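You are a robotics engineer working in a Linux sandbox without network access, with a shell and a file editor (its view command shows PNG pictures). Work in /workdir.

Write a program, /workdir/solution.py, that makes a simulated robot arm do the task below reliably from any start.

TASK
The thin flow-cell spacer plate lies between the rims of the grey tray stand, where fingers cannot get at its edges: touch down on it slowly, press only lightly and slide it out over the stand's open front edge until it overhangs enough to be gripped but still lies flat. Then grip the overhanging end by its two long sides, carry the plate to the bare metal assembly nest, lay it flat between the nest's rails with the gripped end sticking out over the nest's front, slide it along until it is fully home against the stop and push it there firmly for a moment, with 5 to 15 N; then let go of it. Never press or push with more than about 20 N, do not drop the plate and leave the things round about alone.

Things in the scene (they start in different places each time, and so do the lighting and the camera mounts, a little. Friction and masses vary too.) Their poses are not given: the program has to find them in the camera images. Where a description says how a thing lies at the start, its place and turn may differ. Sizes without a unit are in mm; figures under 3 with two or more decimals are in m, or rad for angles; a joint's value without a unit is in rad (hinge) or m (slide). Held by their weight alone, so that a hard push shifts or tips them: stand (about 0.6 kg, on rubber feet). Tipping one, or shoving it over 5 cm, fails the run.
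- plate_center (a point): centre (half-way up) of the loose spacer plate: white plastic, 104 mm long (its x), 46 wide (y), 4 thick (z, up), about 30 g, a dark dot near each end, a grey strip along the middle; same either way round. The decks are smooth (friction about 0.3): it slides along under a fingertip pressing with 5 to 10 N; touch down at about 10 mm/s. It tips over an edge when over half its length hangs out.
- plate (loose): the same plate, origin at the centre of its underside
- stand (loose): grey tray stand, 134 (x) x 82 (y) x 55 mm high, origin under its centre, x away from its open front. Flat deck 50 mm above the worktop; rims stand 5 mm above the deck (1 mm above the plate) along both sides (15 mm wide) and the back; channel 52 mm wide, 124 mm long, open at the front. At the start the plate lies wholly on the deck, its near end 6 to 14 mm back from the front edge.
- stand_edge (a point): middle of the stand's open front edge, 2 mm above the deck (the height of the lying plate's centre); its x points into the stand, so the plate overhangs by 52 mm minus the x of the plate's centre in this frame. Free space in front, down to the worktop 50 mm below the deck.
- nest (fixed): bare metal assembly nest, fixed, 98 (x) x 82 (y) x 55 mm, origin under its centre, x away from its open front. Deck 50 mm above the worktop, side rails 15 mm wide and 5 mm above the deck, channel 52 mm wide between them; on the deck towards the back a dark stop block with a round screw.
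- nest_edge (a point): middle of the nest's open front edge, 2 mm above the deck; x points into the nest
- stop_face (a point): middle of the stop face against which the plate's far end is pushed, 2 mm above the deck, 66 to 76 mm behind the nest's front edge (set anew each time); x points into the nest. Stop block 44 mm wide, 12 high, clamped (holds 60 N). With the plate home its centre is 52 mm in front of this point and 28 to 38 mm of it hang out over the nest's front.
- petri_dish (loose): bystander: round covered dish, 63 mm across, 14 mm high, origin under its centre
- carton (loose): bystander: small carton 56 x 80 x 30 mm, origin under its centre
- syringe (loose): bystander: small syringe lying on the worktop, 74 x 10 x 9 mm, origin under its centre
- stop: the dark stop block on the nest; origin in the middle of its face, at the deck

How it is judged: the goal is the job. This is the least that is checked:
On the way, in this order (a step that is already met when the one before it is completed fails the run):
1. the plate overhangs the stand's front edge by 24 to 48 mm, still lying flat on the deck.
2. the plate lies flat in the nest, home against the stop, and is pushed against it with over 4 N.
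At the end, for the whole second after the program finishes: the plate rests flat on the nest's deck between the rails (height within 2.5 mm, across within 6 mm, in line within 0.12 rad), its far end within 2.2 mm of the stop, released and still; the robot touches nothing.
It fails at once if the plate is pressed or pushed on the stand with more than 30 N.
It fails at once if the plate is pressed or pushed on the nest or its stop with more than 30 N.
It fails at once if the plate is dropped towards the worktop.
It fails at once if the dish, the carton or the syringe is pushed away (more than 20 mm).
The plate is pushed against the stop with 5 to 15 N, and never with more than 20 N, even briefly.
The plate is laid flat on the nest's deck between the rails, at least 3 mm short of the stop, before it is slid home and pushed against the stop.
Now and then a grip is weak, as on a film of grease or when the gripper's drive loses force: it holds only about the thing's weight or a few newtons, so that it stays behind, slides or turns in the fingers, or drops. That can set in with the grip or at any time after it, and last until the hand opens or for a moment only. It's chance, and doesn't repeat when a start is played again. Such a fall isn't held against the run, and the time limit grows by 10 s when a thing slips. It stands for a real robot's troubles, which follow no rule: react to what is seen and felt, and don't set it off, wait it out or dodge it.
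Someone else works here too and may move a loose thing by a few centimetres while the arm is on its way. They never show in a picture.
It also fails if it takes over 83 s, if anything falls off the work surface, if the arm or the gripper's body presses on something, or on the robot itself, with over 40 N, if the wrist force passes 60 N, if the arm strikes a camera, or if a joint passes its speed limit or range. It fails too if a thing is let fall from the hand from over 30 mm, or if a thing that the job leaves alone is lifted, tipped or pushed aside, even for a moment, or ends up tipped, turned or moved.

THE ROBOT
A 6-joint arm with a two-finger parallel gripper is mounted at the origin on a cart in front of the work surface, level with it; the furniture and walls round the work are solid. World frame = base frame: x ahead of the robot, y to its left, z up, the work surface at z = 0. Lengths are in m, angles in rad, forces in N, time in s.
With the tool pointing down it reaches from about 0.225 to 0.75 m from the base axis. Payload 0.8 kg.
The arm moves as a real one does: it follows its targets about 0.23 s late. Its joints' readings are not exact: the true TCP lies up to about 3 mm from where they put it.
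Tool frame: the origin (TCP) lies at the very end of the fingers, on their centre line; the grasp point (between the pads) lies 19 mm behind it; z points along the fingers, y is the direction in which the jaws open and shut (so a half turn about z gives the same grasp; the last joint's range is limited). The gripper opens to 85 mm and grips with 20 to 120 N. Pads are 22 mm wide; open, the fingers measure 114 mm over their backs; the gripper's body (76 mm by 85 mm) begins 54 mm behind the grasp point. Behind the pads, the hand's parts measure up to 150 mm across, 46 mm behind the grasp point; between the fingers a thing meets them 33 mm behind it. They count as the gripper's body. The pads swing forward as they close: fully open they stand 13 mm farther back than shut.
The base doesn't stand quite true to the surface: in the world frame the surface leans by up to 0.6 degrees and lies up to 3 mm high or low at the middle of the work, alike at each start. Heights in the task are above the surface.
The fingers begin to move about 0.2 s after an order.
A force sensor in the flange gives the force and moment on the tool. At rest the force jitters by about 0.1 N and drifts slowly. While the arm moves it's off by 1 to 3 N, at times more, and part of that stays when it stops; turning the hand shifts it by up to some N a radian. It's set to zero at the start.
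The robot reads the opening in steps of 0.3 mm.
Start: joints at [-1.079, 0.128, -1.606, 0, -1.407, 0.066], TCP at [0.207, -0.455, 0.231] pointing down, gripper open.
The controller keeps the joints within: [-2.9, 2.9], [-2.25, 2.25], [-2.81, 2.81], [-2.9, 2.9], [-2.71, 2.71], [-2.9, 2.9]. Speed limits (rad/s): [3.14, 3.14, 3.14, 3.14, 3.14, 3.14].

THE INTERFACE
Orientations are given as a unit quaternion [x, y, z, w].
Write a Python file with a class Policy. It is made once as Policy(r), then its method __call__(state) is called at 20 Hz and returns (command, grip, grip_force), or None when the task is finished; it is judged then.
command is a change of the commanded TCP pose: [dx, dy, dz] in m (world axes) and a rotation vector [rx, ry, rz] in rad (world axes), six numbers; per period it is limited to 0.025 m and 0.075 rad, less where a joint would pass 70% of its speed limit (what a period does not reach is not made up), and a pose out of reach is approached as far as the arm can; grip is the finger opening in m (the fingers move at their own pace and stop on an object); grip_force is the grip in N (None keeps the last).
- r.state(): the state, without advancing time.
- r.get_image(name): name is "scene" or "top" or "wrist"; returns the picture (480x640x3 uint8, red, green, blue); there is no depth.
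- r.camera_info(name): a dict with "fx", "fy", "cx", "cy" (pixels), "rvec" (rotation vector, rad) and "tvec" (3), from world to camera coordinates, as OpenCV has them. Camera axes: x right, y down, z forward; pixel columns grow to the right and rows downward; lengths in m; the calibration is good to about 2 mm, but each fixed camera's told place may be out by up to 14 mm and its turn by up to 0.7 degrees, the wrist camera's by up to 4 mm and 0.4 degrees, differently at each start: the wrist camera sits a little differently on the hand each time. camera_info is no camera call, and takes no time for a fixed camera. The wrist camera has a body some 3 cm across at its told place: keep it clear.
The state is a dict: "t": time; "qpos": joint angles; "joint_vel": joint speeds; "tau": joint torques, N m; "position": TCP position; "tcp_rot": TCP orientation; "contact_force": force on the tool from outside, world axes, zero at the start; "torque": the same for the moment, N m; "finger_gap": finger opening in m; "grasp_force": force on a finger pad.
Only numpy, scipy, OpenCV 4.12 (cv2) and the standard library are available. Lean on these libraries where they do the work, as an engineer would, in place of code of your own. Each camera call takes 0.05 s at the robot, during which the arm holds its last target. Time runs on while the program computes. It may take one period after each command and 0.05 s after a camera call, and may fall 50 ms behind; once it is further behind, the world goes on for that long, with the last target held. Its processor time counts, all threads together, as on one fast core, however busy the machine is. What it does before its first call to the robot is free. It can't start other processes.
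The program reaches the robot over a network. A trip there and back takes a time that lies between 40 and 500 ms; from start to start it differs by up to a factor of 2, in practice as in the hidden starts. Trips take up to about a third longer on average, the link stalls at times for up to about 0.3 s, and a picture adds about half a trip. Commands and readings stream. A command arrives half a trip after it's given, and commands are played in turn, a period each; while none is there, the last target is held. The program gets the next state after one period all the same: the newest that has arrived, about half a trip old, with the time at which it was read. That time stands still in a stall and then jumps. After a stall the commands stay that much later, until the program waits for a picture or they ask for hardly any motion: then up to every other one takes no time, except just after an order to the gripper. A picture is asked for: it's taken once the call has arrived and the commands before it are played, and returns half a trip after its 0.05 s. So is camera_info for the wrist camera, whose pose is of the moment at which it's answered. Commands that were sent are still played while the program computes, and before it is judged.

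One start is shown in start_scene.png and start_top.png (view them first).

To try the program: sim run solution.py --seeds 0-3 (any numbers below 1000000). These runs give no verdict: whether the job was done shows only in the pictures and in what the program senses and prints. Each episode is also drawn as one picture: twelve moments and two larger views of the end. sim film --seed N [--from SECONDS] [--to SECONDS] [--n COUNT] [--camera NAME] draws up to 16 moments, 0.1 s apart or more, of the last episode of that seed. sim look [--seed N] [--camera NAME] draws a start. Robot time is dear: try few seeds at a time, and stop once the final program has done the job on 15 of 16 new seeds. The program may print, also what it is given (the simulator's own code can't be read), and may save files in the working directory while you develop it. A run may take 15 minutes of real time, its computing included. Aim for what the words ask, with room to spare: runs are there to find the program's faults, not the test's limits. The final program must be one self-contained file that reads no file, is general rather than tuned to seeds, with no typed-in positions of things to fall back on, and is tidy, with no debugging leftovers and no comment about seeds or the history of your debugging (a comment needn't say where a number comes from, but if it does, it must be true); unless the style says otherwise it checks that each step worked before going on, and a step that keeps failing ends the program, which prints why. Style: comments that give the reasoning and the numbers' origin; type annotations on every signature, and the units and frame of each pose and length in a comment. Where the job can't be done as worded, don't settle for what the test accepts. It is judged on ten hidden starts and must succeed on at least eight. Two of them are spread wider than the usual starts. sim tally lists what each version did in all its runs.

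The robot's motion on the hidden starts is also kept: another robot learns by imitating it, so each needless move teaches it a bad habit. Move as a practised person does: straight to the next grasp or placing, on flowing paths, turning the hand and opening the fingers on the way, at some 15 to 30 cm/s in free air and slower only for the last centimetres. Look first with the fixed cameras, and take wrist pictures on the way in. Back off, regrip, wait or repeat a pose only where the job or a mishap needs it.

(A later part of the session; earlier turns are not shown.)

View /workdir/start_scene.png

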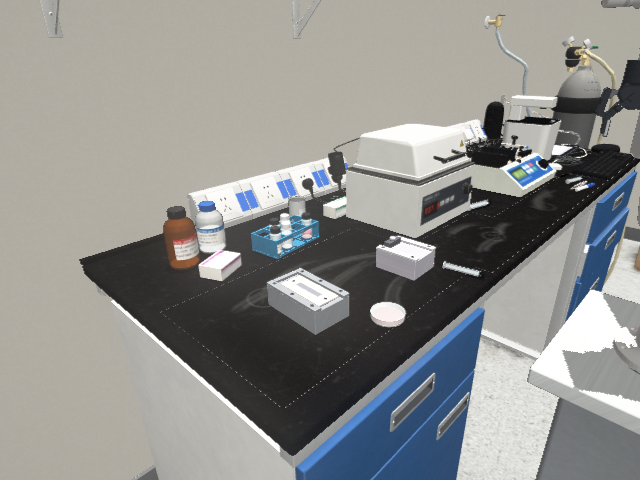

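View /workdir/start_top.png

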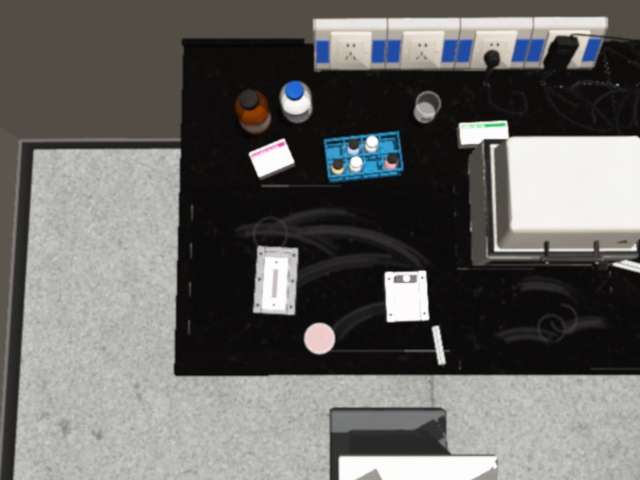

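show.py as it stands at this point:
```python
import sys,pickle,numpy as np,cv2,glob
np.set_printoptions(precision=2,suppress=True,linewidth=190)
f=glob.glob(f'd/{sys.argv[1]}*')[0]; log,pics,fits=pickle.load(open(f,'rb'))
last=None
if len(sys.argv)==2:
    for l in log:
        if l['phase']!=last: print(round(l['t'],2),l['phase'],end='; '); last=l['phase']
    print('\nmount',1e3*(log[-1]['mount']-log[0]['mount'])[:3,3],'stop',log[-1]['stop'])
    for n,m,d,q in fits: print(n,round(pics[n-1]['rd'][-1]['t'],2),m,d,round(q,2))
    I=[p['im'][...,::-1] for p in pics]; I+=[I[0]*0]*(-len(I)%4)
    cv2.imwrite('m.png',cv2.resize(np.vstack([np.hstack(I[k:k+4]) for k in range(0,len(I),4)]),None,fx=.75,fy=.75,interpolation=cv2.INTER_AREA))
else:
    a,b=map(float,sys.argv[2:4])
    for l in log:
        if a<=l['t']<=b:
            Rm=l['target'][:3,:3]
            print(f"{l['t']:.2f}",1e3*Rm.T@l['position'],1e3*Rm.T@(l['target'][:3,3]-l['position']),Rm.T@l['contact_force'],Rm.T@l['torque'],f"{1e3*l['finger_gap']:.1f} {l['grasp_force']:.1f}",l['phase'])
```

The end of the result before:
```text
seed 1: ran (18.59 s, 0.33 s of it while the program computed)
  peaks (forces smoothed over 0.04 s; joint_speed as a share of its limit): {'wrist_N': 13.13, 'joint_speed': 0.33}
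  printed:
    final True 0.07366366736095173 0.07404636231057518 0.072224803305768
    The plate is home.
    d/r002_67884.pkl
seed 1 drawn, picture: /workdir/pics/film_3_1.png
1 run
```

```bash
cd /workdir; python3 show.py r002; python3 show.py r002 3.8 19
```

View /workdir/m.png

View /workdir/pics/film_3_1.png

```text
0.03 approach_stand/glide; 1.99 approach_stand/arrive; 2.74 slide_out/arrive; 3.73 slide_out/glide; 3.97 slide_out/touch_down; 4.97 slide_out; 6.51 slide_out/glide; 6.67 slide_out/arrive; 7.47 grip/arrive; 8.16 grip/fingers; 8.71 carry/arrive; 9.11 carry/glide; 10.64 carry/arrive; 11.43 lay/arrive; 11.92 lay/glide; 12.12 lay/touch_down; 13.22 lay; 13.47 push_home; 16.07 let_go/fingers; 16.52 let_go/arrive; 17.12 ; 
mount [ 2.92 -2.92 -0.04] stop 0.072224803305768
1 0.03 stand [559.56 -18.54   0.    12.9   -0.    -0.  ] 0.99
1 0.03 nest [455.64 349.49   0.    -2.49  -0.     0.  ] 0.95
1 0.03 stop [486.82 347.84   0.    -3.27  -0.     0.  ] 0.8
2 2.88 tips [525.66 -33.   136.44 -22.79 -89.98  35.84] 1.0
2 2.88 stand [558.67 -18.02  -0.69  13.26  -0.     0.  ] 0.26
2 2.88 stand [574.95 -33.7    0.31  13.6    0.    -0.  ] 0.84
2 2.88 plate [567.68 -34.46  49.5   13.22   0.    -0.  ] 0.69
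2 2.88 plate [565.73 -34.91  50.12  13.22   0.    -0.  ] 0.99
3 3.87 stand [576.22 -35.94   1.3   13.58  -0.     0.  ] 0.67
3 3.87 stand [572.42 -36.85   1.31  13.57  -0.    -0.  ] 0.83
3 3.87 plate [564.42 -38.08  53.33  13.27  -0.    -0.  ] 0.45
3 3.87 plate [565.65 -38.57  57.42  13.26  -0.    -0.  ] 0.45
4 7.61 stand [571.68 -35.48   3.32  13.56   0.    -0.  ] 0.68
4 7.61 stand [571.48 -35.52   3.31  13.58   0.     0.  ] 0.66
4 7.61 plate [520.51 -47.67  53.62  13.13   0.01  -0.  ] 0.99
4 7.61 plate [520.51 -47.67  53.62  13.13   0.01  -0.  ] 0.99
5 9.24 plate [520.88 -47.47  72.16  13.66   0.33  -0.84] 0.85
6 10.78 plate [458.45 234.72  83.15  -2.45  -0.24   0.19] 0.87
7 11.57 plate [435.25 333.61  66.81  -2.39   0.76   0.12] 0.72
7 11.57 nest [468.97 335.95   1.57  -1.88   0.    -0.  ] 0.58
7 11.57 nest [467.77 335.98   1.51  -1.9    0.     0.  ] 0.7
8 17.27 plate [440.53 336.65  53.58  -1.86   0.32  -0.14] 0.96
8 17.27 plate [440.42 336.66  53.28  -1.86   0.32  -0.14] 0.93
8 17.27 nest [467.84 335.36   3.73  -1.83   0.     0.  ] 0.74
8 17.27 nest [467.84 335.36   3.73  -1.83   0.     0.  ] 0.74
3.92 [ 553.69 -163.87   67.03] [-1.1  -2.78 -3.7 ] [1.66 4.72 0.18] [ 0.02 -0.01  0.08] 0.0 0.0 slide_out/glide
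3.97 [ 554.06 -164.     66.78] [-1.47 -2.66 -3.9 ] [2.07 4.26 0.14] [ 0.02 -0.02  0.08] 0.0 0.0 slide_out/touch_down
4.02 [ 554.28 -164.15   66.58] [-1.68 -2.5  -4.08] [1.72 4.52 0.33] [ 0.03 -0.03  0.08] 0.0 0.0 slide_out/touch_down
4.07 [ 554.35 -164.55   66.32] [-1.75 -2.11 -4.08] [2.31 4.87 0.33] [ 0.04 -0.02  0.08] 0.0 0.0 slide_out/touch_down
4.12 [ 554.44 -165.28   66.13] [-1.84 -1.37 -4.08] [2.25 4.38 0.36] [ 0.01 -0.02  0.08] 0.0 0.0 slide_out/touch_down
4.17 [ 554.4  -165.9    65.82] [-1.8  -0.76 -4.08] [ 1.76  4.48 -0.01] [ 0.02 -0.03  0.08] 0.0 0.0 slide_out/touch_down
4.22 [ 554.05 -166.35   65.27] [-1.45 -0.31 -3.98] [1.81 3.86 0.06] [ 0.02 -0.01  0.07] 0.0 0.0 slide_out/touch_down
4.27 [ 553.65 -166.62   64.65] [-1.05 -0.03 -3.81] [2.11 4.1  0.2 ] [ 0.02 -0.02  0.08] 0.0 0.0 slide_out/touch_down
4.32 [ 553.31 -166.76   64.02] [-0.71  0.11 -3.63] [2.2  4.19 0.19] [ 0.03 -0.01  0.1 ] 0.0 0.0 slide_out/touch_down
4.37 [ 553.1  -166.87   63.52] [-0.5   0.22 -3.58] [1.88 4.24 0.46] [ 0.03 -0.02  0.09] 0.0 0.0 slide_out/touch_down
4.42 [ 552.99 -166.92   63.08] [-0.39  0.27 -3.59] [1.97 4.13 0.28] [ 0.04 -0.01  0.07] 0.0 0.0 slide_out/touch_down
4.47 [ 552.91 -166.95   62.66] [-0.31  0.3  -3.62] [ 1.86  4.34 -0.16] [0.03 0.   0.08] 0.0 0.0 slide_out/touch_down
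4.52 [ 552.85 -166.94   62.2 ] [-0.26  0.29 -3.61] [2.22 3.98 0.07] [ 0.03 -0.01  0.07] 0.0 0.0 slide_out/touch_down
4.56 [ 552.84 -166.96   61.86] [-0.25  0.31 -3.72] [2.09 4.26 0.07] [ 0.03 -0.    0.08] 0.0 0.0 slide_out/touch_down
4.62 [ 552.79 -166.96   61.29] [-0.19  0.3  -3.6 ] [1.98 3.98 0.24] [ 0.02 -0.03  0.07] 0.0 0.0 slide_out/touch_down
4.67 [ 552.75 -166.96   60.83] [-0.15  0.31 -3.59] [1.87 3.83 0.14] [ 0.04 -0.01  0.07] 0.0 0.0 slide_out/touch_down
4.72 [ 552.72 -166.96   60.36] [-0.12  0.31 -3.57] [2.   4.24 0.13] [ 0.02 -0.01  0.09] 0.0 0.0 slide_out/touch_down
4.77 [ 552.71 -166.97   59.91] [-0.11  0.32 -3.57] [2.17 4.6  0.28] [ 0.02 -0.02  0.07] 0.0 0.0 slide_out/touch_down
4.82 [ 552.68 -166.96   59.45] [-0.09  0.31 -3.56] [2.34 4.51 0.27] [ 0.02 -0.01  0.08] 0.0 0.0 slide_out/touch_down
4.87 [ 552.71 -166.97   58.99] [-0.11  0.32 -3.55] [2.51 3.93 0.53] [ 0.02 -0.02  0.07] 0.0 0.0 slide_out/touch_down
4.92 [ 552.67 -166.98   58.55] [-0.07  0.33 -3.56] [2.08 4.15 1.63] [ 0.01 -0.02  0.07] 0.0 1.0 slide_out/touch_down
4.97 [ 552.71 -167.     58.5 ] [-0.12  0.35 -2.  ] [0.67 4.33 6.24] [0.1  0.2  0.06] 0.0 2.9 slide_out
5.02 [ 552.8  -167.01   58.48] [-0.2   0.36 -1.99] [0.19 4.45 7.62] [0.11 0.34 0.07] 0.0 3.5 slide_out
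5.07 [ 552.92 -167.06   58.48] [-0.33  0.41 -1.99] [-0.72  4.45 10.65] [0.16 0.49 0.08] 0.0 5.0 slide_out
5.12 [ 553.02 -167.09   58.48] [-0.42  0.43 -1.98] [-0.56  4.78 11.47] [0.16 0.52 0.07] 0.0 5.3 slide_out
5.17 [ 553.03 -167.09   58.49] [-0.43  0.43 -1.99] [-0.77  4.97 11.09] [0.16 0.53 0.07] 0.0 5.3 slide_out
5.22 [ 553.03 -167.1    58.49] [-0.94  0.44 -1.93] [-0.77  4.89 11.48] [0.16 0.53 0.07] 0.0 5.3 slide_out
5.27 [ 553.04 -167.09   58.5 ] [-1.94  0.43 -1.87] [-0.78  5.12 11.45] [0.16 0.53 0.07] 0.0 5.3 slide_out
5.32 [ 553.03 -167.09   58.47] [-3.44  0.42 -1.78] [-0.63  4.73 11.74] [0.16 0.53 0.07] 0.0 5.3 slide_out
5.37 [ 553.04 -167.08   58.46] [-5.44  0.4  -1.7 ] [-0.55  4.97 11.66] [0.14 0.52 0.07] 0.0 5.3 slide_out
5.42 [ 553.05 -167.08   58.49] [-7.95  0.39 -1.66] [-0.41  5.14 11.25] [0.21 0.51 0.06] 0.0 5.3 slide_out
5.47 [ 553.02 -167.1    58.48] [-10.42   0.39  -1.6 ] [ 0.73  5.56 10.3 ] [0.27 0.23 0.06] 0.0 4.8 slide_out
5.52 [ 552.96 -167.11   58.49] [-12.86   0.39  -1.56] [3.2  5.34 8.94] [ 0.31 -0.21  0.07] 0.0 4.0 slide_out
5.57 [ 552.69 -167.18   58.52] [-15.09   0.45  -1.55] [4.98 4.65 7.72] [ 0.07 -0.39  0.06] -0.0 3.3 slide_out
5.62 [ 551.47 -167.26   58.53] [-16.38   0.51  -1.55] [3.89 4.6  6.86] [ 0.03 -0.38  0.07] -0.0 3.3 slide_out
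5.67 [ 549.64 -167.29   58.54] [-17.04   0.54  -1.57] [3.92 3.82 6.57] [ 0.03 -0.36  0.07] -0.0 3.2 slide_out
5.72 [ 547.55 -167.3    58.52] [-17.45   0.53  -1.56] [3.76 4.19 5.79] [ 0.02 -0.34  0.07] -0.0 3.1 slide_out
5.77 [ 545.3  -167.32   58.49] [-17.7    0.53  -1.54] [4.01 4.22 6.11] [ 0.03 -0.35  0.07] -0.0 3.0 slide_out
5.82 [ 542.99 -167.35   58.51] [-17.9    0.55  -1.59] [3.88 4.07 5.44] [ 0.02 -0.32  0.07] -0.0 3.0 slide_out
5.87 [ 540.61 -167.37   58.52] [-18.01   0.56  -1.61] [4.43 3.98 5.88] [ 0.02 -0.32  0.07] -0.0 2.9 slide_out
5.92 [ 538.16 -167.39   58.5 ] [-18.06   0.56  -1.62] [3.59 4.54 5.54] [ 0.02 -0.33  0.08] -0.0 2.9 slide_out
5.97 [ 535.71 -167.42   58.49] [-18.11   0.58  -1.63] [3.04 4.44 5.65] [ 0.03 -0.33  0.08] -0.0 2.9 slide_out
6.02 [ 533.25 -167.44   58.51] [-18.15   0.59  -1.68] [4.16 4.61 5.54] [ 0.04 -0.31  0.08] -0.0 2.9 slide_out
6.07 [ 530.79 -167.45   58.48] [-18.19   0.59  -1.67] [4.64 3.66 6.38] [ 0.03 -0.32  0.09] -0.0 2.9 slide_out
6.12 [ 528.32 -167.47   58.51] [-18.22   0.59  -1.72] [4.23 4.5  5.74] [ 0.03 -0.33  0.06] -0.0 2.9 slide_out
6.17 [ 525.83 -167.48   58.48] [-18.24   0.6   -1.71] [3.87 3.72 5.82] [ 0.03 -0.32  0.08] -0.0 3.0 slide_out
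6.22 [ 523.37 -167.5    58.48] [-16.21   0.61  -1.73] [3.96 4.75 6.61] [ 0.03 -0.33  0.08] -0.0 3.0 slide_out
6.27 [ 520.89 -167.52   58.5 ] [-13.73   0.63  -1.75] [3.77 4.48 6.37] [ 0.03 -0.32  0.08] -0.0 3.0 slide_out
6.32 [ 518.42 -167.55   58.48] [-11.25   0.66  -1.75] [3.67 4.35 5.5 ] [ 0.   -0.33  0.1 ] -0.0 3.1 slide_out
6.37 [ 516.01 -167.57   58.47] [-8.84  0.68 -1.77] [3.61 4.02 5.45] [ 0.01 -0.33  0.07] -0.0 3.1 slide_out
6.42 [ 513.91 -167.58   58.48] [-6.75  0.69 -1.8 ] [4.   4.34 6.37] [ 0.02 -0.31  0.09] -0.0 3.0 slide_out
6.47 [ 512.34 -167.58   58.48] [-5.17  0.69 -1.82] [4.2  4.19 5.66] [ 0.03 -0.32  0.08] -0.0 3.0 slide_out
6.51 [ 511.42 -167.61   58.49] [-4.25  0.72  1.14] [4.71 3.6  6.13] [ 0.   -0.32  0.07] -0.0 3.1 slide_out/glide
6.57 [ 510.57 -167.6    58.48] [-3.4   0.71  7.13] [4.69 4.43 6.11] [ 0.02 -0.34  0.08] -0.0 3.1 slide_out/glide
6.62 [ 510.14 -167.61   58.48] [-2.98  0.72 13.14] [4.54 4.16 6.23] [ 0.04 -0.34  0.07] -0.0 3.2 slide_out/glide
6.67 [ 509.78 -167.62   58.5 ] [-4.83  0.72 17.1 ] [4.03 3.97 5.41] [ 0.01 -0.26  0.08] -0.0 2.4 slide_out/arrive
6.72 [ 509.17 -167.53   58.57] [-8.54  0.63 18.86] [2.62 3.47 0.08] [ 0.02 -0.04  0.08] 0.0 0.0 slide_out/arrive
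6.77 [ 507.67 -167.22   59.29] [-13.03   0.31  18.01] [ 2.26  3.64 -0.37] [ 0.03 -0.02  0.07] 0.0 0.0 slide_out/arrive
6.82 [ 506.32 -166.97   61.43] [-17.69   0.06  15.75] [ 2.47  4.52 -1.87] [0.03 0.01 0.08] 0.0 0.0 slide_out/arrive
6.86 [ 505.51 -166.9    64.11] [-22.87  -0.02  12.95] [ 2.82  5.03 -1.04] [0.02 0.   0.07] 0.0 0.0 slide_out/arrive
6.92 [ 504.77 -167.12   68.81] [-28.13   0.19   8.13] [ 1.93  4.74 -0.6 ] [ 0.03 -0.04  0.06] 0.0 0.0 slide_out/arrive
6.97 [ 503.08 -167.37   72.31] [-32.44   0.44   4.5 ] [2.62 4.49 0.95] [ 0.02 -0.06  0.07] 4.7 0.0 slide_out/arrive
7.02 [ 499.71 -167.46   74.55] [-35.07   0.52   2.14] [2.9  3.59 0.15] [ 0.03 -0.04  0.07] 12.1 0.0 slide_out/arrive
7.07 [ 495.02 -167.4    75.82] [-35.23   0.46   0.77] [2.85 3.22 0.16] [ 0.02 -0.03  0.06] 19.5 0.0 slide_out/arrive
7.12 [ 489.41 -167.26   76.46] [-32.99   0.32   0.07] [1.8  5.62 0.84] [ 0.02 -0.02  0.07] 27.1 0.0 slide_out/arrive
7.17 [ 483.77 -167.23   76.78] [-28.54   0.28  -0.29] [ 2.24  5.05 -0.41] [ 0.03 -0.02  0.07] 34.5 0.0 slide_out/arrive
7.22 [ 478.25 -167.26   77.01] [-23.03   0.31  -0.51] [ 2.77  4.43 -0.32] [ 0.02 -0.01  0.08] 42.1 0.0 slide_out/arrive
7.27 [ 472.76 -167.26   77.14] [-17.54   0.31  -0.64] [ 2.13  3.13 -0.08] [ 0.03 -0.03  0.07] 49.4 0.0 slide_out/arrive
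7.32 [ 467.84 -167.28   77.25] [-12.61   0.33  -0.76] [1.53 3.44 0.43] [0.01 0.   0.08] 56.8 0.0 slide_out/arrive
7.37 [ 463.89 -167.29   77.31] [-8.66  0.34 -0.81] [1.4  3.72 0.77] [0.03 0.01 0.08] 64.2 0.0 slide_out/arrive
7.41 [ 461.41 -167.3    77.36] [-6.18  0.35 -0.86] [1.66 3.51 0.37] [0.02 0.01 0.08] 66.0 0.0 slide_out/arrive
7.47 [ 459.54 -166.19   77.36] [-4.04  0.49 -3.86] [2.11 3.76 0.49] [0.03 0.01 0.08] 66.0 0.0 grip/arrive
7.71 [ 456.39 -166.15   77.07] [-1.16  0.65 -9.56] [2.83 4.12 0.18] [ 0.03 -0.02  0.08] 66.0 0.0 grip/arrive
7.76 [ 456.14 -166.12   77.  ] [ -1.19   0.83 -15.48] [2.66 3.6  0.25] [ 0.02 -0.02  0.08] 66.0 0.0 grip/arrive
7.81 [ 456.06 -166.15   76.94] [ -1.38   1.06 -21.41] [2.85 4.12 0.46] [ 0.01 -0.02  0.08] 66.0 0.0 grip/arrive
7.86 [ 456.14 -166.15   76.55] [ -1.72   1.25 -26.69] [2.57 3.86 0.48] [ 0.02 -0.01  0.06] 66.0 0.0 grip/arrive
7.91 [ 456.35 -166.21   75.16] [ -2.13   1.45 -29.55] [2.28 3.71 1.02] [ 0.02 -0.01  0.08] 66.0 0.0 grip/arrive
7.96 [ 456.33 -166.19   72.24] [ -2.24   1.53 -29.36] [2.98 3.96 1.11] [ 0.02 -0.03  0.08] 66.0 0.0 grip/arrive
8.01 [ 456.06 -166.12   68.1 ] [ -1.99   1.46 -25.48] [1.88 4.61 1.17] [ 0.03 -0.03  0.08] 66.0 0.0 grip/arrive
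8.06 [ 455.5  -165.96   63.14] [ -1.42   1.31 -20.52] [1.52 5.8  0.62] [ 0.03 -0.01  0.08] 66.0 0.0 grip/arrive
8.11 [ 454.89 -165.79   58.09] [ -0.81   1.14 -15.47] [2.26 4.14 0.46] [ 0.03 -0.03  0.07] 66.0 0.0 grip/arrive
8.16 [ 454.36 -165.65   53.55] [ -0.28   0.99 -10.93] [ 3.12  3.94 -0.31] [ 0.02 -0.01  0.07] 66.0 0.0 grip/fingers
8.21 [ 453.96 -165.54   50.02] [ 0.12  0.88 -7.4 ] [ 2.16  4.84 -0.89] [ 0.03 -0.03  0.08] 66.0 0.0 grip/fingers
8.26 [ 453.71 -165.45   47.58] [ 0.37  0.8  -4.96] [ 1.5   3.94 -0.09] [ 0.03 -0.01  0.07] 66.0 0.0 grip/fingers
8.31 [ 453.73 -165.46   46.08] [ 0.35  0.81 -3.46] [1.66 4.24 0.52] [ 0.02 -0.02  0.06] 66.0 0.0 grip/fingers
8.36 [ 453.87 -165.49   45.18] [ 0.21  0.84 -2.57] [1.87 3.45 0.17] [ 0.02 -0.01  0.06] 66.0 0.0 grip/fingers
8.41 [ 454.02 -165.45   44.66] [ 0.06  0.8  -2.04] [2.07 4.07 0.46] [ 0.03 -0.02  0.08] 66.0 0.0 grip/fingers
8.46 [ 454.16 -165.41   44.34] [-0.08  0.76 -1.72] [1.78 3.98 0.21] [ 0.03 -0.01  0.07] 61.3 0.0 grip/fingers
8.51 [ 454.2  -165.32   44.07] [-0.12  0.67 -1.45] [1.87 3.8  0.51] [ 0.03 -0.02  0.09] 54.2 0.0 grip/fingers
8.56 [ 454.23 -165.25   43.89] [-0.15  0.6  -1.27] [1.61 4.19 0.4 ] [0.09 0.   0.08] 46.6 0.1 grip/fingers
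8.61 [ 454.26 -165.23   43.87] [-0.18  0.58 -1.25] [1.21 3.74 3.35] [-0.04  0.02  0.06] 44.7 40.3 grip/fingers
8.66 [ 454.29 -165.24   43.88] [-0.21  0.59 -1.26] [0.79 3.78 3.18] [-0.01  0.07  0.07] 44.7 40.3 grip/fingers
8.71 [ 454.36 -165.25   43.87] [-0.28  0.6   1.75] [0.91 3.62 3.15] [-0.01  0.07  0.08] 44.7 40.3 carry/arrive
8.76 [ 454.42 -165.21   43.85] [-0.34  0.56  7.77] [1.04 3.84 3.62] [-0.02  0.07  0.06] 44.7 40.3 carry/arrive
8.80 [ 454.42 -165.21   43.79] [-0.34  0.56 13.83] [0.64 3.8  3.44] [-0.04  0.08  0.06] 44.7 40.3 carry/arrive
8.86 [ 454.45 -165.22   43.8 ] [-0.37  0.56 19.82] [0.58 3.6  3.77] [-0.06  0.08  0.06] 44.7 40.4 carry/arrive
8.91 [ 454.39 -165.19   43.88] [-0.31  0.54 24.4 ] [2.15 3.24 1.98] [-0.08 -0.17  0.07] 44.7 40.4 carry/arrive
8.96 [ 453.62 -164.87   44.76] [ 0.46  0.22 26.7 ] [ 1.66  4.34 -1.09] [ 0.03 -0.02  0.09] 44.4 40.7 carry/arrive
9.01 [ 452.52 -164.49   47.12] [ 1.56 -0.16 25.21] [ 1.7   3.96 -1.95] [0.04 0.02 0.08] 44.4 40.8 carry/arrive
9.05 [ 452.32 -164.43   50.32] [ 1.76 -0.23 22.  ] [ 2.78  3.87 -1.37] [0.03 0.   0.08] 44.4 40.8 carry/arrive
9.11 [ 455.02 -158.91   55.88] [ 1.11  2.97 16.34] [ 1.45  3.36 -0.6 ] [0.02 0.   0.07] 44.4 40.8 carry/glide
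9.29 [ 460.48 -147.76   68.8 ] [-0.7   9.35  3.19] [ 2.06  5.34 -0.46] [0.04 0.01 0.08] 44.4 40.8 carry/glide
9.34 [ 465.65 -130.28   69.71] [-1.48 18.28  1.87] [ 1.38  4.26 -0.46] [0.05 0.   0.07] 44.4 40.8 carry/glide
9.39 [ 470.96 -108.99   70.  ] [-3.42 30.03  1.  ] [ 1.29  4.25 -0.95] [0.01 0.01 0.07] 44.4 40.8 carry/glide
9.44 [474.98 -89.19  70.11] [-6.54 42.57  0.26] [ 1.03  3.74 -0.44] [-0.    0.01  0.07] 44.4 40.8 carry/glide
9.49 [478.04 -70.6   70.35] [-10.64  53.71  -0.6 ] [ 1.5   3.82 -1.17] [-0.02 -0.01  0.08] 44.4 40.8 carry/glide
9.54 [479.36 -52.7   70.35] [-14.44  62.87  -1.2 ] [ 1.5   3.79 -0.19] [-0.04 -0.01  0.06] 44.4 40.8 carry/glide
9.59 [478.98 -35.41  70.13] [-17.54  69.91  -1.52] [1.18 3.65 0.35] [-0.05 -0.01  0.08] 44.4 40.8 carry/glide
9.64 [477.54 -18.82  69.85] [-20.17  74.87  -1.73] [ 1.03  2.53 -0.84] [-0.02  0.01  0.06] 44.4 40.8 carry/glide
9.69 [475.36  -3.45  69.62] [-22.24  78.17  -1.89] [2.52 3.62 0.33] [-0.02 -0.01  0.07] 44.4 40.8 carry/glide
9.74 [472.57   8.56  69.48] [-23.27  80.48  -1.98] [2.03 2.91 0.62] [-0.01  0.    0.06] 44.4 40.8 carry/glide
9.79 [469.55  20.06  69.41] [-23.85  81.99  -2.08] [1.42 2.04 1.28] [-0.    0.01  0.05] 44.4 40.8 carry/glide
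9.84 [466.37  32.12  69.31] [-24.27  82.94  -2.15] [1.66 2.69 0.84] [0.01 0.01 0.07] 44.4 40.8 carry/glide
9.89 [463.09  44.53  69.21] [-24.59  83.54  -2.22] [ 1.62  2.7  -0.19] [0.01 0.01 0.07] 44.4 40.8 carry/glide
9.94 [459.66  57.17  69.08] [-24.75  83.91  -2.25] [ 1.27  3.05 -1.17] [0.   0.01 0.04] 44.4 40.8 carry/glide
9.99 [456.23  69.93  68.93] [-24.92  84.16  -2.28] [ 1.23  3.51 -1.33] [0.02 0.02 0.06] 44.4 40.8 carry/glide
10.04 [452.72  82.78  68.77] [-25.01  84.32  -2.29] [2.89 2.78 0.31] [0.   0.   0.06] 44.4 40.8 carry/glide
10.09 [449.18  95.69  68.59] [-25.07  84.42  -2.28] [ 2.44  3.39 -0.54] [0.01 0.02 0.05] 44.4 40.8 carry/glide
10.14 [445.61 108.7   68.43] [-25.09  84.42  -2.28] [2.66 2.17 0.66] [0.01 0.01 0.06] 44.4 40.8 carry/glide
10.19 [441.99 121.71  68.23] [-25.08  84.42  -2.26] [1.46 4.42 1.1 ] [0.   0.02 0.06] 44.4 40.8 carry/glide
10.24 [438.35 134.76  68.08] [-25.03  84.38  -2.27] [1.71 3.1  1.24] [0.02 0.   0.05] 44.4 40.8 carry/glide
10.29 [434.35 147.67  67.87] [-24.63  84.49  -2.23] [3.4  2.13 0.05] [0.02 0.02 0.06] 44.4 40.8 carry/glide
10.34 [430.43 160.55  67.64] [-24.32  84.61  -2.17] [2.67 1.99 0.  ] [0.   0.01 0.06] 44.4 40.8 carry/glide
10.39 [426.8  173.46  67.5 ] [-24.29  84.71  -2.21] [ 1.66  2.85 -0.42] [0.   0.01 0.06] 44.4 40.8 carry/glide
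10.44 [423.33 186.46  67.37] [-24.42  84.72  -2.24] [1.31 2.87 1.34] [0.01 0.02 0.06] 44.4 40.8 carry/glide
10.49 [419.9  199.52  67.25] [-24.58  84.68  -2.29] [ 2.39  2.53 -0.75] [ 0.02 -0.01  0.06] 44.4 40.8 carry/glide
10.53 [417.02 210.4   67.1 ] [-25.31  86.8   -2.31] [ 1.26  2.55 -1.26] [0.03 0.01 0.05] 44.4 40.8 carry/glide
10.59 [412.9  225.59  66.92] [-24.56  83.83  -2.29] [ 2.49  2.99 -0.7 ] [0.01 0.01 0.06] 44.4 40.8 carry/glide
10.64 [408.92 238.69  68.24] [-24.04  81.84  -4.94] [ 1.42  2.21 -0.93] [ 0.02 -0.    0.06] 44.4 40.8 carry/arrive
10.82 [396.63 282.53  67.74] [-14.39  47.39  -7.59] [-0.12  5.53 -0.5 ] [0.1  0.03 0.06] 44.4 40.8 carry/arrive
10.88 [393.53 292.66  67.53] [-13.59  45.44 -10.13] [ 0.76  4.19 -0.13] [0.09 0.02 0.06] 44.4 40.8 carry/arrive
10.93 [391.49 298.8   67.27] [-13.5   46.24 -12.19] [ 1.5   3.07 -0.24] [0.02 0.03 0.05] 44.4 40.8 carry/arrive
10.97 [389.68 304.63  66.63] [-13.29  46.08 -13.46] [1.93 2.81 1.11] [-0.01  0.02  0.06] 44.4 40.8 carry/arrive
11.03 [387.84 311.19  65.41] [-12.68  43.91 -13.71] [0.67 2.64 0.17] [-0.    0.01  0.06] 44.4 40.8 carry/arrive
11.07 [385.76 318.27  63.61] [-11.45  39.86 -12.93] [0.2  3.1  1.23] [0.01 0.01 0.06] 44.4 40.8 carry/arrive
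11.12 [383.77 325.65  61.41] [ -9.74  33.46 -11.06] [ 1.59  3.32 -0.66] [0.02 0.01 0.06] 44.4 40.8 carry/arrive
11.18 [381.86 332.79  59.18] [-7.83 26.32 -8.82] [0.84 3.27 0.38] [0.02 0.   0.07] 44.4 40.8 carry/arrive
11.22 [379.98 339.21  57.06] [-5.95 19.9  -6.7 ] [ 0.94  3.81 -0.29] [0.03 0.01 0.05] 44.4 40.8 carry/arrive
11.28 [378.28 344.69  55.22] [-4.25 14.41 -4.86] [ 1.21  4.23 -0.33] [0.04 0.02 0.05] 44.4 40.8 carry/arrive
11.32 [376.93 349.04  53.76] [-2.9  10.07 -3.4 ] [ 1.17  4.63 -0.35] [0.04 0.02 0.07] 44.4 40.8 carry/arrive
11.37 [376.07 351.75  52.87] [-2.04  7.36 -2.52] [1.89 4.   0.13] [0.06 0.02 0.08] 44.4 40.8 carry/arrive
11.43 [378.1  351.85  48.63] [-2.58  4.95 -4.42] [ 1.58  3.44 -0.8 ] [0.03 0.03 0.06] 44.4 40.8 lay/arrive
11.62 [378.36 354.28  46.68] [-3.52  1.87 -7.05] [ 1.02  3.19 -0.57] [0.02 0.   0.06] 44.4 40.8 lay/arrive
11.67 [378.32 354.56  46.6 ] [-4.3   1.71 -8.63] [ 1.33  2.66 -0.68] [0.02 0.01 0.07] 44.4 40.8 lay/arrive
11.72 [378.34 354.86  46.54] [-4.32  1.41 -8.57] [ 1.34  2.24 -0.57] [-0.01  0.01  0.06] 44.4 40.8 lay/arrive
11.77 [378.62 355.53  46.29] [-4.6   0.74 -8.32] [1.74 3.26 0.01] [ 0.02 -0.    0.06] 44.4 40.8 lay/arrive
11.82 [378.33 355.99  45.12] [-4.31  0.28 -7.16] [1.57 3.3  0.05] [0.01 0.   0.04] 44.4 40.8 lay/arrive
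11.87 [377.29 356.05  43.47] [-3.28  0.22 -5.5 ] [0.97 3.21 0.2 ] [0.02 0.01 0.06] 44.4 40.8 lay/arrive
11.92 [376.11 355.9   41.91] [-2.13  0.35 -5.44] [ 1.18  3.72 -0.12] [0.01 0.02 0.07] 44.4 40.8 lay/glide
11.97 [375.27 355.82  40.79] [-1.32  0.41 -5.82] [ 1.88  2.84 -0.08] [-0.    0.02  0.08] 44.4 40.8 lay/glide
12.02 [374.86 355.87  40.1 ] [-0.93  0.35 -6.63] [ 2.01  3.1  -0.18] [-0.    0.04  0.06] 44.4 40.8 lay/glide
12.07 [374.65 355.99  39.67] [-0.73  0.23 -6.7 ] [1.68 2.93 0.02] [0.01 0.03 0.05] 44.4 40.8 lay/glide
12.12 [374.61 356.11  39.15] [-0.69  0.1  -6.18] [1.59 3.48 0.1 ] [0.   0.01 0.06] 44.4 40.8 lay/touch_down
12.17 [374.55 356.16  38.32] [-0.63  0.05 -5.35] [ 1.42  3.56 -0.22] [0.02 0.   0.07] 44.4 40.8 lay/touch_down
12.22 [374.49 356.16  37.28] [-0.57  0.06 -4.31] [1.79 3.77 0.39] [0.02 0.02 0.06] 44.4 40.8 lay/touch_down
12.27 [374.36 356.05  36.18] [-0.45  0.16 -3.21] [ 1.29  3.83 -0.28] [0.   0.01 0.06] 44.4 40.8 lay/touch_down
12.32 [374.2  355.9   35.26] [-0.29  0.31 -2.54] [1.25 3.35 0.1 ] [0.03 0.02 0.06] 44.4 40.8 lay/touch_down
12.37 [374.14 355.84  34.66] [-0.23  0.37 -2.19] [ 1.06  3.34 -0.07] [0.01 0.02 0.06] 44.4 40.8 lay/touch_down
12.42 [374.1  355.82  34.27] [-0.2   0.38 -2.05] [1.16 3.05 0.56] [0.01 0.01 0.06] 44.4 40.8 lay/touch_down
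12.47 [374.12 355.87  34.06] [-0.23  0.33 -2.09] [1.19 3.54 0.68] [0.02 0.01 0.07] 44.4 40.8 lay/touch_down
12.52 [374.15 355.9   33.89] [-0.25  0.3  -2.17] [0.9  3.7  0.89] [0.01 0.01 0.06] 44.4 40.8 lay/touch_down
12.57 [374.13 355.93  33.69] [-0.25  0.27 -2.22] [1.26 3.55 0.74] [0.01 0.   0.06] 44.4 40.8 lay/touch_down
12.62 [374.15 355.94  33.48] [-0.26  0.26 -2.26] [1.33 3.68 0.88] [0.02 0.02 0.05] 44.4 40.8 lay/touch_down
12.67 [374.14 355.95  33.26] [-0.26  0.24 -2.29] [1.03 3.79 0.83] [0.01 0.01 0.08] 44.4 40.8 lay/touch_down
12.72 [374.11 355.94  33.03] [-0.24  0.25 -2.31] [0.75 3.59 0.89] [0.01 0.02 0.07] 44.4 40.8 lay/touch_down
12.77 [374.09 355.91  32.74] [-0.23  0.27 -2.26] [0.62 3.46 0.9 ] [0.02 0.01 0.06] 44.4 40.8 lay/touch_down
12.82 [374.08 355.93  32.5 ] [-0.22  0.25 -2.28] [1.15 3.77 0.5 ] [0.02 0.   0.07] 44.4 40.8 lay/touch_down
12.87 [374.06 355.91  32.23] [-0.2   0.28 -2.25] [1.08 3.7  0.31] [0.01 0.02 0.07] 44.4 40.8 lay/touch_down
12.92 [374.04 355.89  31.97] [-0.19  0.29 -2.25] [1.04 3.72 0.7 ] [0.01 0.   0.07] 44.4 40.8 lay/touch_down
12.97 [374.03 355.9   31.72] [-0.18  0.28 -2.25] [1.21 3.82 0.38] [0.02 0.01 0.04] 44.4 40.8 lay/touch_down
13.01 [374.04 355.91  31.52] [-0.2   0.27 -2.29] [1.06 3.14 0.5 ] [0.03 0.   0.07] 44.4 40.8 lay/touch_down
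13.06 [374.02 355.9   31.25] [-0.18  0.28 -2.28] [0.93 3.43 0.45] [0.02 0.01 0.06] 44.4 40.8 lay/touch_down
13.12 [374.03 355.89  30.98] [-0.2   0.28 -2.26] [1.3  3.68 0.78] [0.01 0.02 0.06] 44.4 40.8 lay/touch_down
13.17 [374.05 355.89  30.81] [-0.22  0.27 -2.34] [0.71 3.72 1.95] [-0.04  0.04  0.05] 44.4 40.9 lay/touch_down
13.22 [374.1  355.91  30.67] [-0.24  0.27 -1.  ] [1.03 2.88 2.79] [-0.07  0.04  0.04] 44.4 40.9 lay
13.26 [374.17 355.97  30.59] [-0.31  0.21 -0.92] [0.59 3.41 2.91] [-0.1   0.04  0.05] 44.4 41.0 lay
13.32 [374.27 356.06  30.44] [-0.42  0.12 -0.77] [0.45 3.31 4.06] [-0.15  0.04  0.04] 44.4 41.1 lay
13.37 [374.28 356.09  30.31] [-0.43  0.09 -0.65] [0.71 3.06 4.82] [-0.18  0.05  0.03] 44.4 41.1 lay
13.42 [374.3  356.08  30.31] [-0.45  0.1  -0.64] [0.45 3.11 4.72] [-0.16  0.02  0.04] 44.4 41.1 lay
13.47 [374.27 356.07  30.28] [-0.04  0.12 -0.57] [0.71 3.05 4.88] [-0.15  0.02  0.05] 44.4 41.1 push_home
13.52 [374.31 356.09  30.32] [ 0.29  0.1  -0.57] [0.39 3.42 4.94] [-0.14  0.02  0.03] 44.4 41.1 push_home
13.57 [374.28 356.08  30.29] [ 0.7   0.11 -0.51] [0.54 3.03 4.77] [-0.16  0.03  0.04] 44.4 41.1 push_home
13.62 [374.28 356.07  30.28] [ 1.07  0.12 -0.47] [0.5  3.06 4.53] [-0.15  0.02  0.04] 44.4 41.1 push_home
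13.67 [374.3  356.08  30.3 ] [ 1.43  0.12 -0.45] [0.69 3.08 4.87] [-0.16  0.03  0.04] 44.4 41.1 push_home
13.72 [374.29 356.08  30.29] [ 1.81  0.13 -0.4 ] [0.   2.75 4.59] [-0.15  0.04  0.03] 44.4 41.1 push_home
13.77 [374.27 356.08  30.25] [ 2.19  0.14 -0.32] [0.82 3.25 5.02] [-0.15  0.01  0.04] 44.4 41.1 push_home
13.82 [374.28 356.04  30.15] [ 2.57  0.18 -0.18] [0.7  3.18 5.26] [-0.16  0.01  0.03] 44.4 41.2 push_home
13.87 [374.33 356.02  30.15] [ 2.89  0.2  -0.14] [0.07 3.88 5.25] [-0.09  0.14  0.05] 44.4 41.2 push_home
13.92 [374.61 356.04  30.2 ] [ 2.95  0.18 -0.14] [-0.21  3.68  5.13] [-0.1   0.1   0.05] 44.4 41.2 push_home
13.97 [375.09 356.12  30.26] [ 2.82  0.11 -0.16] [-0.37  3.67  4.48] [-0.06  0.09  0.04] 44.4 41.1 push_home
14.02 [375.58 356.09  30.31] [ 2.67  0.14 -0.18] [0.15 3.46 4.15] [-0.06  0.09  0.05] 44.4 41.1 push_home
14.07 [376.06 356.07  30.36] [ 2.55  0.17 -0.2 ] [-0.11  3.5   4.62] [-0.04  0.1   0.05] 44.4 41.1 push_home
14.12 [376.53 356.03  30.42] [ 2.44  0.22 -0.23] [0.23 3.64 3.95] [-0.03  0.09  0.05] 44.4 41.1 push_home
14.17 [376.97 355.95  30.45] [ 2.36  0.3  -0.24] [0.41 3.72 4.39] [-0.04  0.08  0.06] 44.4 41.1 push_home
14.22 [377.39 355.91  30.49] [ 2.32  0.34 -0.24] [0.36 3.69 3.54] [-0.03  0.08  0.06] 44.4 41.1 push_home
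14.27 [377.74 355.87  30.52] [ 2.33  0.39 -0.26] [0.22 3.65 3.63] [-0.04  0.09  0.05] 44.4 41.1 push_home
14.32 [378.13 355.84  30.55] [ 2.29  0.42 -0.27] [-0.27  3.62  3.28] [-0.05  0.1   0.05] 44.4 41.1 push_home
14.37 [378.5  355.82  30.59] [ 2.27  0.45 -0.29] [-0.26  3.68  3.14] [-0.04  0.08  0.06] 44.4 41.0 push_home
14.42 [378.88 355.78  30.61] [ 2.23  0.49 -0.3 ] [-0.37  3.59  2.61] [-0.03  0.09  0.05] 44.4 41.0 push_home
14.47 [379.25 355.79  30.63] [ 2.2   0.49 -0.33] [-0.3   4.03  2.48] [-0.05  0.09  0.05] 44.4 41.0 push_home
14.52 [379.62 355.8   30.68] [ 2.17  0.48 -0.37] [-0.32  3.84  2.55] [-0.04  0.08  0.05] 44.4 41.0 push_home
14.57 [379.98 355.8   30.68] [ 2.16  0.48 -0.37] [-0.38  3.62  2.39] [-0.04  0.1   0.05] 44.4 41.0 push_home
14.62 [380.32 355.78  30.7 ] [ 2.16  0.51 -0.38] [0.08 3.93 2.13] [-0.04  0.09  0.05] 44.4 41.0 push_home
14.67 [380.7  355.82  30.75] [ 2.14  0.47 -0.44] [0.35 3.73 2.29] [-0.02  0.08  0.05] 44.4 41.0 push_home
14.72 [381.04 355.81  30.74] [ 2.18  0.49 -0.43] [0.19 3.56 2.29] [-0.04  0.08  0.05] 44.4 41.0 push_home
14.77 [381.41 355.84  30.79] [ 2.17  0.46 -0.48] [0.44 3.79 2.03] [-0.04  0.08  0.05] 44.4 41.0 push_home
14.82 [381.73 355.84  30.77] [ 2.22  0.46 -0.47] [0.24 3.33 1.88] [-0.05  0.07  0.05] 44.4 41.0 push_home
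14.87 [382.06 355.84  30.76] [ 2.25  0.47 -0.46] [0.05 3.71 1.8 ] [-0.03  0.07  0.05] 44.4 40.9 push_home
14.92 [382.44 355.91  30.82] [ 2.22  0.4  -0.53] [0.05 4.1  1.81] [-0.03  0.06  0.05] 44.4 40.9 push_home
14.97 [382.8  355.9   30.84] [ 2.22  0.42 -0.55] [0.08 3.65 1.85] [-0.03  0.08  0.05] 44.4 40.9 push_home
15.02 [383.16 355.9   30.83] [ 2.23  0.42 -0.55] [0.3  2.88 1.85] [-0.03  0.07  0.06] 44.4 40.9 push_home
15.07 [383.51 355.92  30.83] [ 2.24  0.41 -0.55] [0.25 3.58 1.88] [-0.03  0.07  0.05] 44.4 40.9 push_home
15.11 [383.59 355.93  30.82] [ 2.5   0.4  -0.55] [-1.19  3.23  2.51] [-0.01  0.33  0.06] 44.4 41.0 push_home
15.17 [383.59 355.9   30.79] [ 2.77  0.43 -0.5 ] [-3.    3.25  3.53] [-0.06  0.6   0.06] 44.4 41.1 push_home
15.22 [383.6  355.89  30.73] [ 2.97  0.44 -0.42] [-4.4   3.27  4.09] [-0.11  0.87  0.06] 44.4 41.2 push_home
15.27 [383.61 355.91  30.72] [ 3.1   0.43 -0.37] [-5.92  3.24  5.35] [-0.17  1.13  0.05] 44.4 41.2 push_home
15.32 [383.61 355.9   30.68] [ 3.21  0.44 -0.28] [-6.41  3.15  5.61] [-0.19  1.28  0.05] 44.4 41.3 push_home
15.37 [383.62 355.89  30.67] [ 3.28  0.45 -0.2 ] [-7.32  2.43  6.81] [-0.21  1.42  0.05] 44.4 41.4 push_home
15.42 [383.64 355.9   30.65] [ 3.3   0.44 -0.12] [-7.96  2.46  7.14] [-0.24  1.56  0.03] 44.4 41.4 push_home
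15.47 [383.64 355.89  30.65] [ 3.33  0.45 -0.03] [-8.62  2.32  7.52] [-0.25  1.68  0.03] 44.4 41.4 push_home
15.52 [383.62 355.89  30.63] [3.34 0.45 0.07] [-8.98  2.47  7.58] [-0.26  1.75  0.04] 44.4 41.4 push_home
15.53 [383.64 355.9   30.65] [3.31 0.44 0.13] [-9.35  2.42  7.49] [-0.27  1.78  0.04] 44.4 41.4 push_home
15.62 [383.64 355.87  30.64] [3.28 0.47 0.23] [-9.69  2.28  7.57] [-0.26  1.85  0.03] 44.4 41.4 push_home
15.67 [383.64 355.89  30.64] [3.23 0.46 0.31] [-10.03   2.22   7.3 ] [-0.25  1.87  0.02] 44.4 41.4 push_home
15.72 [383.65 355.91  30.67] [3.19 0.44 0.36] [-9.67  2.44  7.06] [-0.25  1.88  0.02] 44.4 41.4 push_home
15.77 [383.64 355.89  30.67] [3.16 0.46 0.43] [-9.69  2.61  6.8 ] [-0.24  1.87  0.02] 44.4 41.4 push_home
15.82 [383.65 355.89  30.67] [1.93 0.44 0.46] [-9.57  2.49  6.26] [-0.2   1.85  0.02] 44.4 41.4 push_home
15.87 [383.64 355.88  30.66] [1.32 0.44 0.48] [-9.65  2.4   6.08] [-0.19  1.83  0.04] 44.4 41.3 push_home
15.92 [383.64 355.87  30.67] [1.01 0.45 0.47] [-9.48  3.03  6.1 ] [-0.17  1.79  0.02] 44.4 41.3 push_home
15.97 [383.64 355.89  30.68] [0.86 0.43 0.46] [-9.61  3.1   5.88] [-0.16  1.78  0.02] 44.4 41.3 push_home
16.02 [383.62 355.9   30.68] [0.79 0.42 0.47] [-9.3   2.86  5.98] [-0.15  1.78  0.03] 44.4 41.3 push_home
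16.07 [383.64 355.89  30.71] [0.77 0.42 0.44] [-9.51  2.93  4.88] [-0.13  1.75  0.05] 44.4 41.2 let_go/fingers
16.12 [383.61 355.87  30.73] [0.8  0.45 0.42] [-7.24  3.95  2.96] [0.09 1.37 0.09] 44.4 41.1 let_go/fingers
16.17 [383.6  355.86  30.74] [0.81 0.46 0.41] [-6.09  3.86  2.72] [0.04 1.2  0.11] 44.4 41.0 let_go/fingers
16.21 [383.59 355.87  30.75] [0.82 0.45 0.4 ] [-5.57  3.5   2.07] [0.05 1.06 0.12] 44.4 41.0 let_go/fingers
16.27 [383.59 355.87  30.8 ] [0.82 0.45 0.34] [-4.98  3.99  1.74] [0.07 0.93 0.14] 44.4 41.0 let_go/fingers
16.32 [383.59 355.86  30.82] [0.82 0.45 0.33] [-4.48  4.41  1.56] [0.12 0.9  0.14] 44.4 40.9 let_go/fingers
16.37 [383.77 355.82  30.82] [0.64 0.5  0.33] [ 0.32  3.19 -0.48] [0.03 0.03 0.05] 47.1 0.0 let_go/fingers
16.42 [384.81 355.92  31.  ] [-0.4   0.4   0.15] [1.09 3.47 0.02] [ 0.03 -0.01  0.05] 54.2 0.0 let_go/fingers
16.47 [385.14 356.01  31.22] [-0.73  0.31 -0.07] [ 0.94  3.4  -0.01] [0.02 0.01 0.05] 61.3 0.0 let_go/fingers
16.52 [385.22 356.09  31.47] [-0.76  0.26  2.68] [ 0.57  3.33 -0.06] [ 0.02 -0.    0.06] 65.8 0.0 let_go/arrive
16.56 [385.25 356.14  31.62] [-0.66  0.28  8.52] [ 0.8  3.5 -0.5] [0.01 0.   0.05] 66.0 0.0 let_go/arrive
16.62 [385.19 356.07  31.72] [-0.43  0.45 17.43] [0.95 3.87 0.26] [0.01 0.02 0.07] 66.0 0.0 let_go/arrive
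16.67 [385.13 355.99  31.76] [-0.2   0.62 26.38] [ 0.72  3.43 -0.12] [0.01 0.01 0.06] 66.0 0.0 let_go/arrive
16.71 [385.13 356.01  32.02] [-0.02  0.69 35.12] [ 0.84  3.71 -0.41] [0.02 0.   0.06] 66.0 0.0 let_go/arrive
16.77 [384.78 355.58  33.26] [ 0.5   1.22 42.88] [ 1.1   3.42 -0.61] [0.02 0.01 0.05] 66.0 0.0 let_go/arrive
16.82 [384.19 354.94  35.88] [ 1.25  1.94 48.16] [ 0.58  3.85 -1.48] [0.01 0.03 0.07] 66.0 0.0 let_go/arrive
16.87 [384.11 354.8   40.61] [ 1.46  2.16 49.97] [ 1.57  3.62 -1.83] [0.02 0.01 0.05] 66.0 0.0 let_go/arrive
16.92 [384.49 355.08  47.03] [ 1.18  1.94 48.68] [ 1.94  3.29 -0.21] [0.01 0.01 0.07] 66.0 0.0 let_go/arrive
16.97 [385.03 355.58  54.61] [ 0.71  1.47 44.78] [0.96 2.42 1.09] [0.02 0.02 0.06] 66.0 0.0 let_go/arrive
17.02 [385.59 356.04  62.67] [ 0.18  1.03 38.46] [ 1.66  3.47 -0.04] [0.02 0.01 0.04] 66.0 0.0 let_go/arrive
17.07 [385.96 356.36  70.52] [-0.19  0.72 30.61] [ 0.32  3.69 -0.78] [0.03 0.01 0.06] 66.0 0.0 let_go/arrive
17.12 [386.26 356.56  77.87] [-0.49  0.52 23.26] [ 1.34  3.67 -0.37] [0.03 0.02 0.06] 66.0 0.0
```

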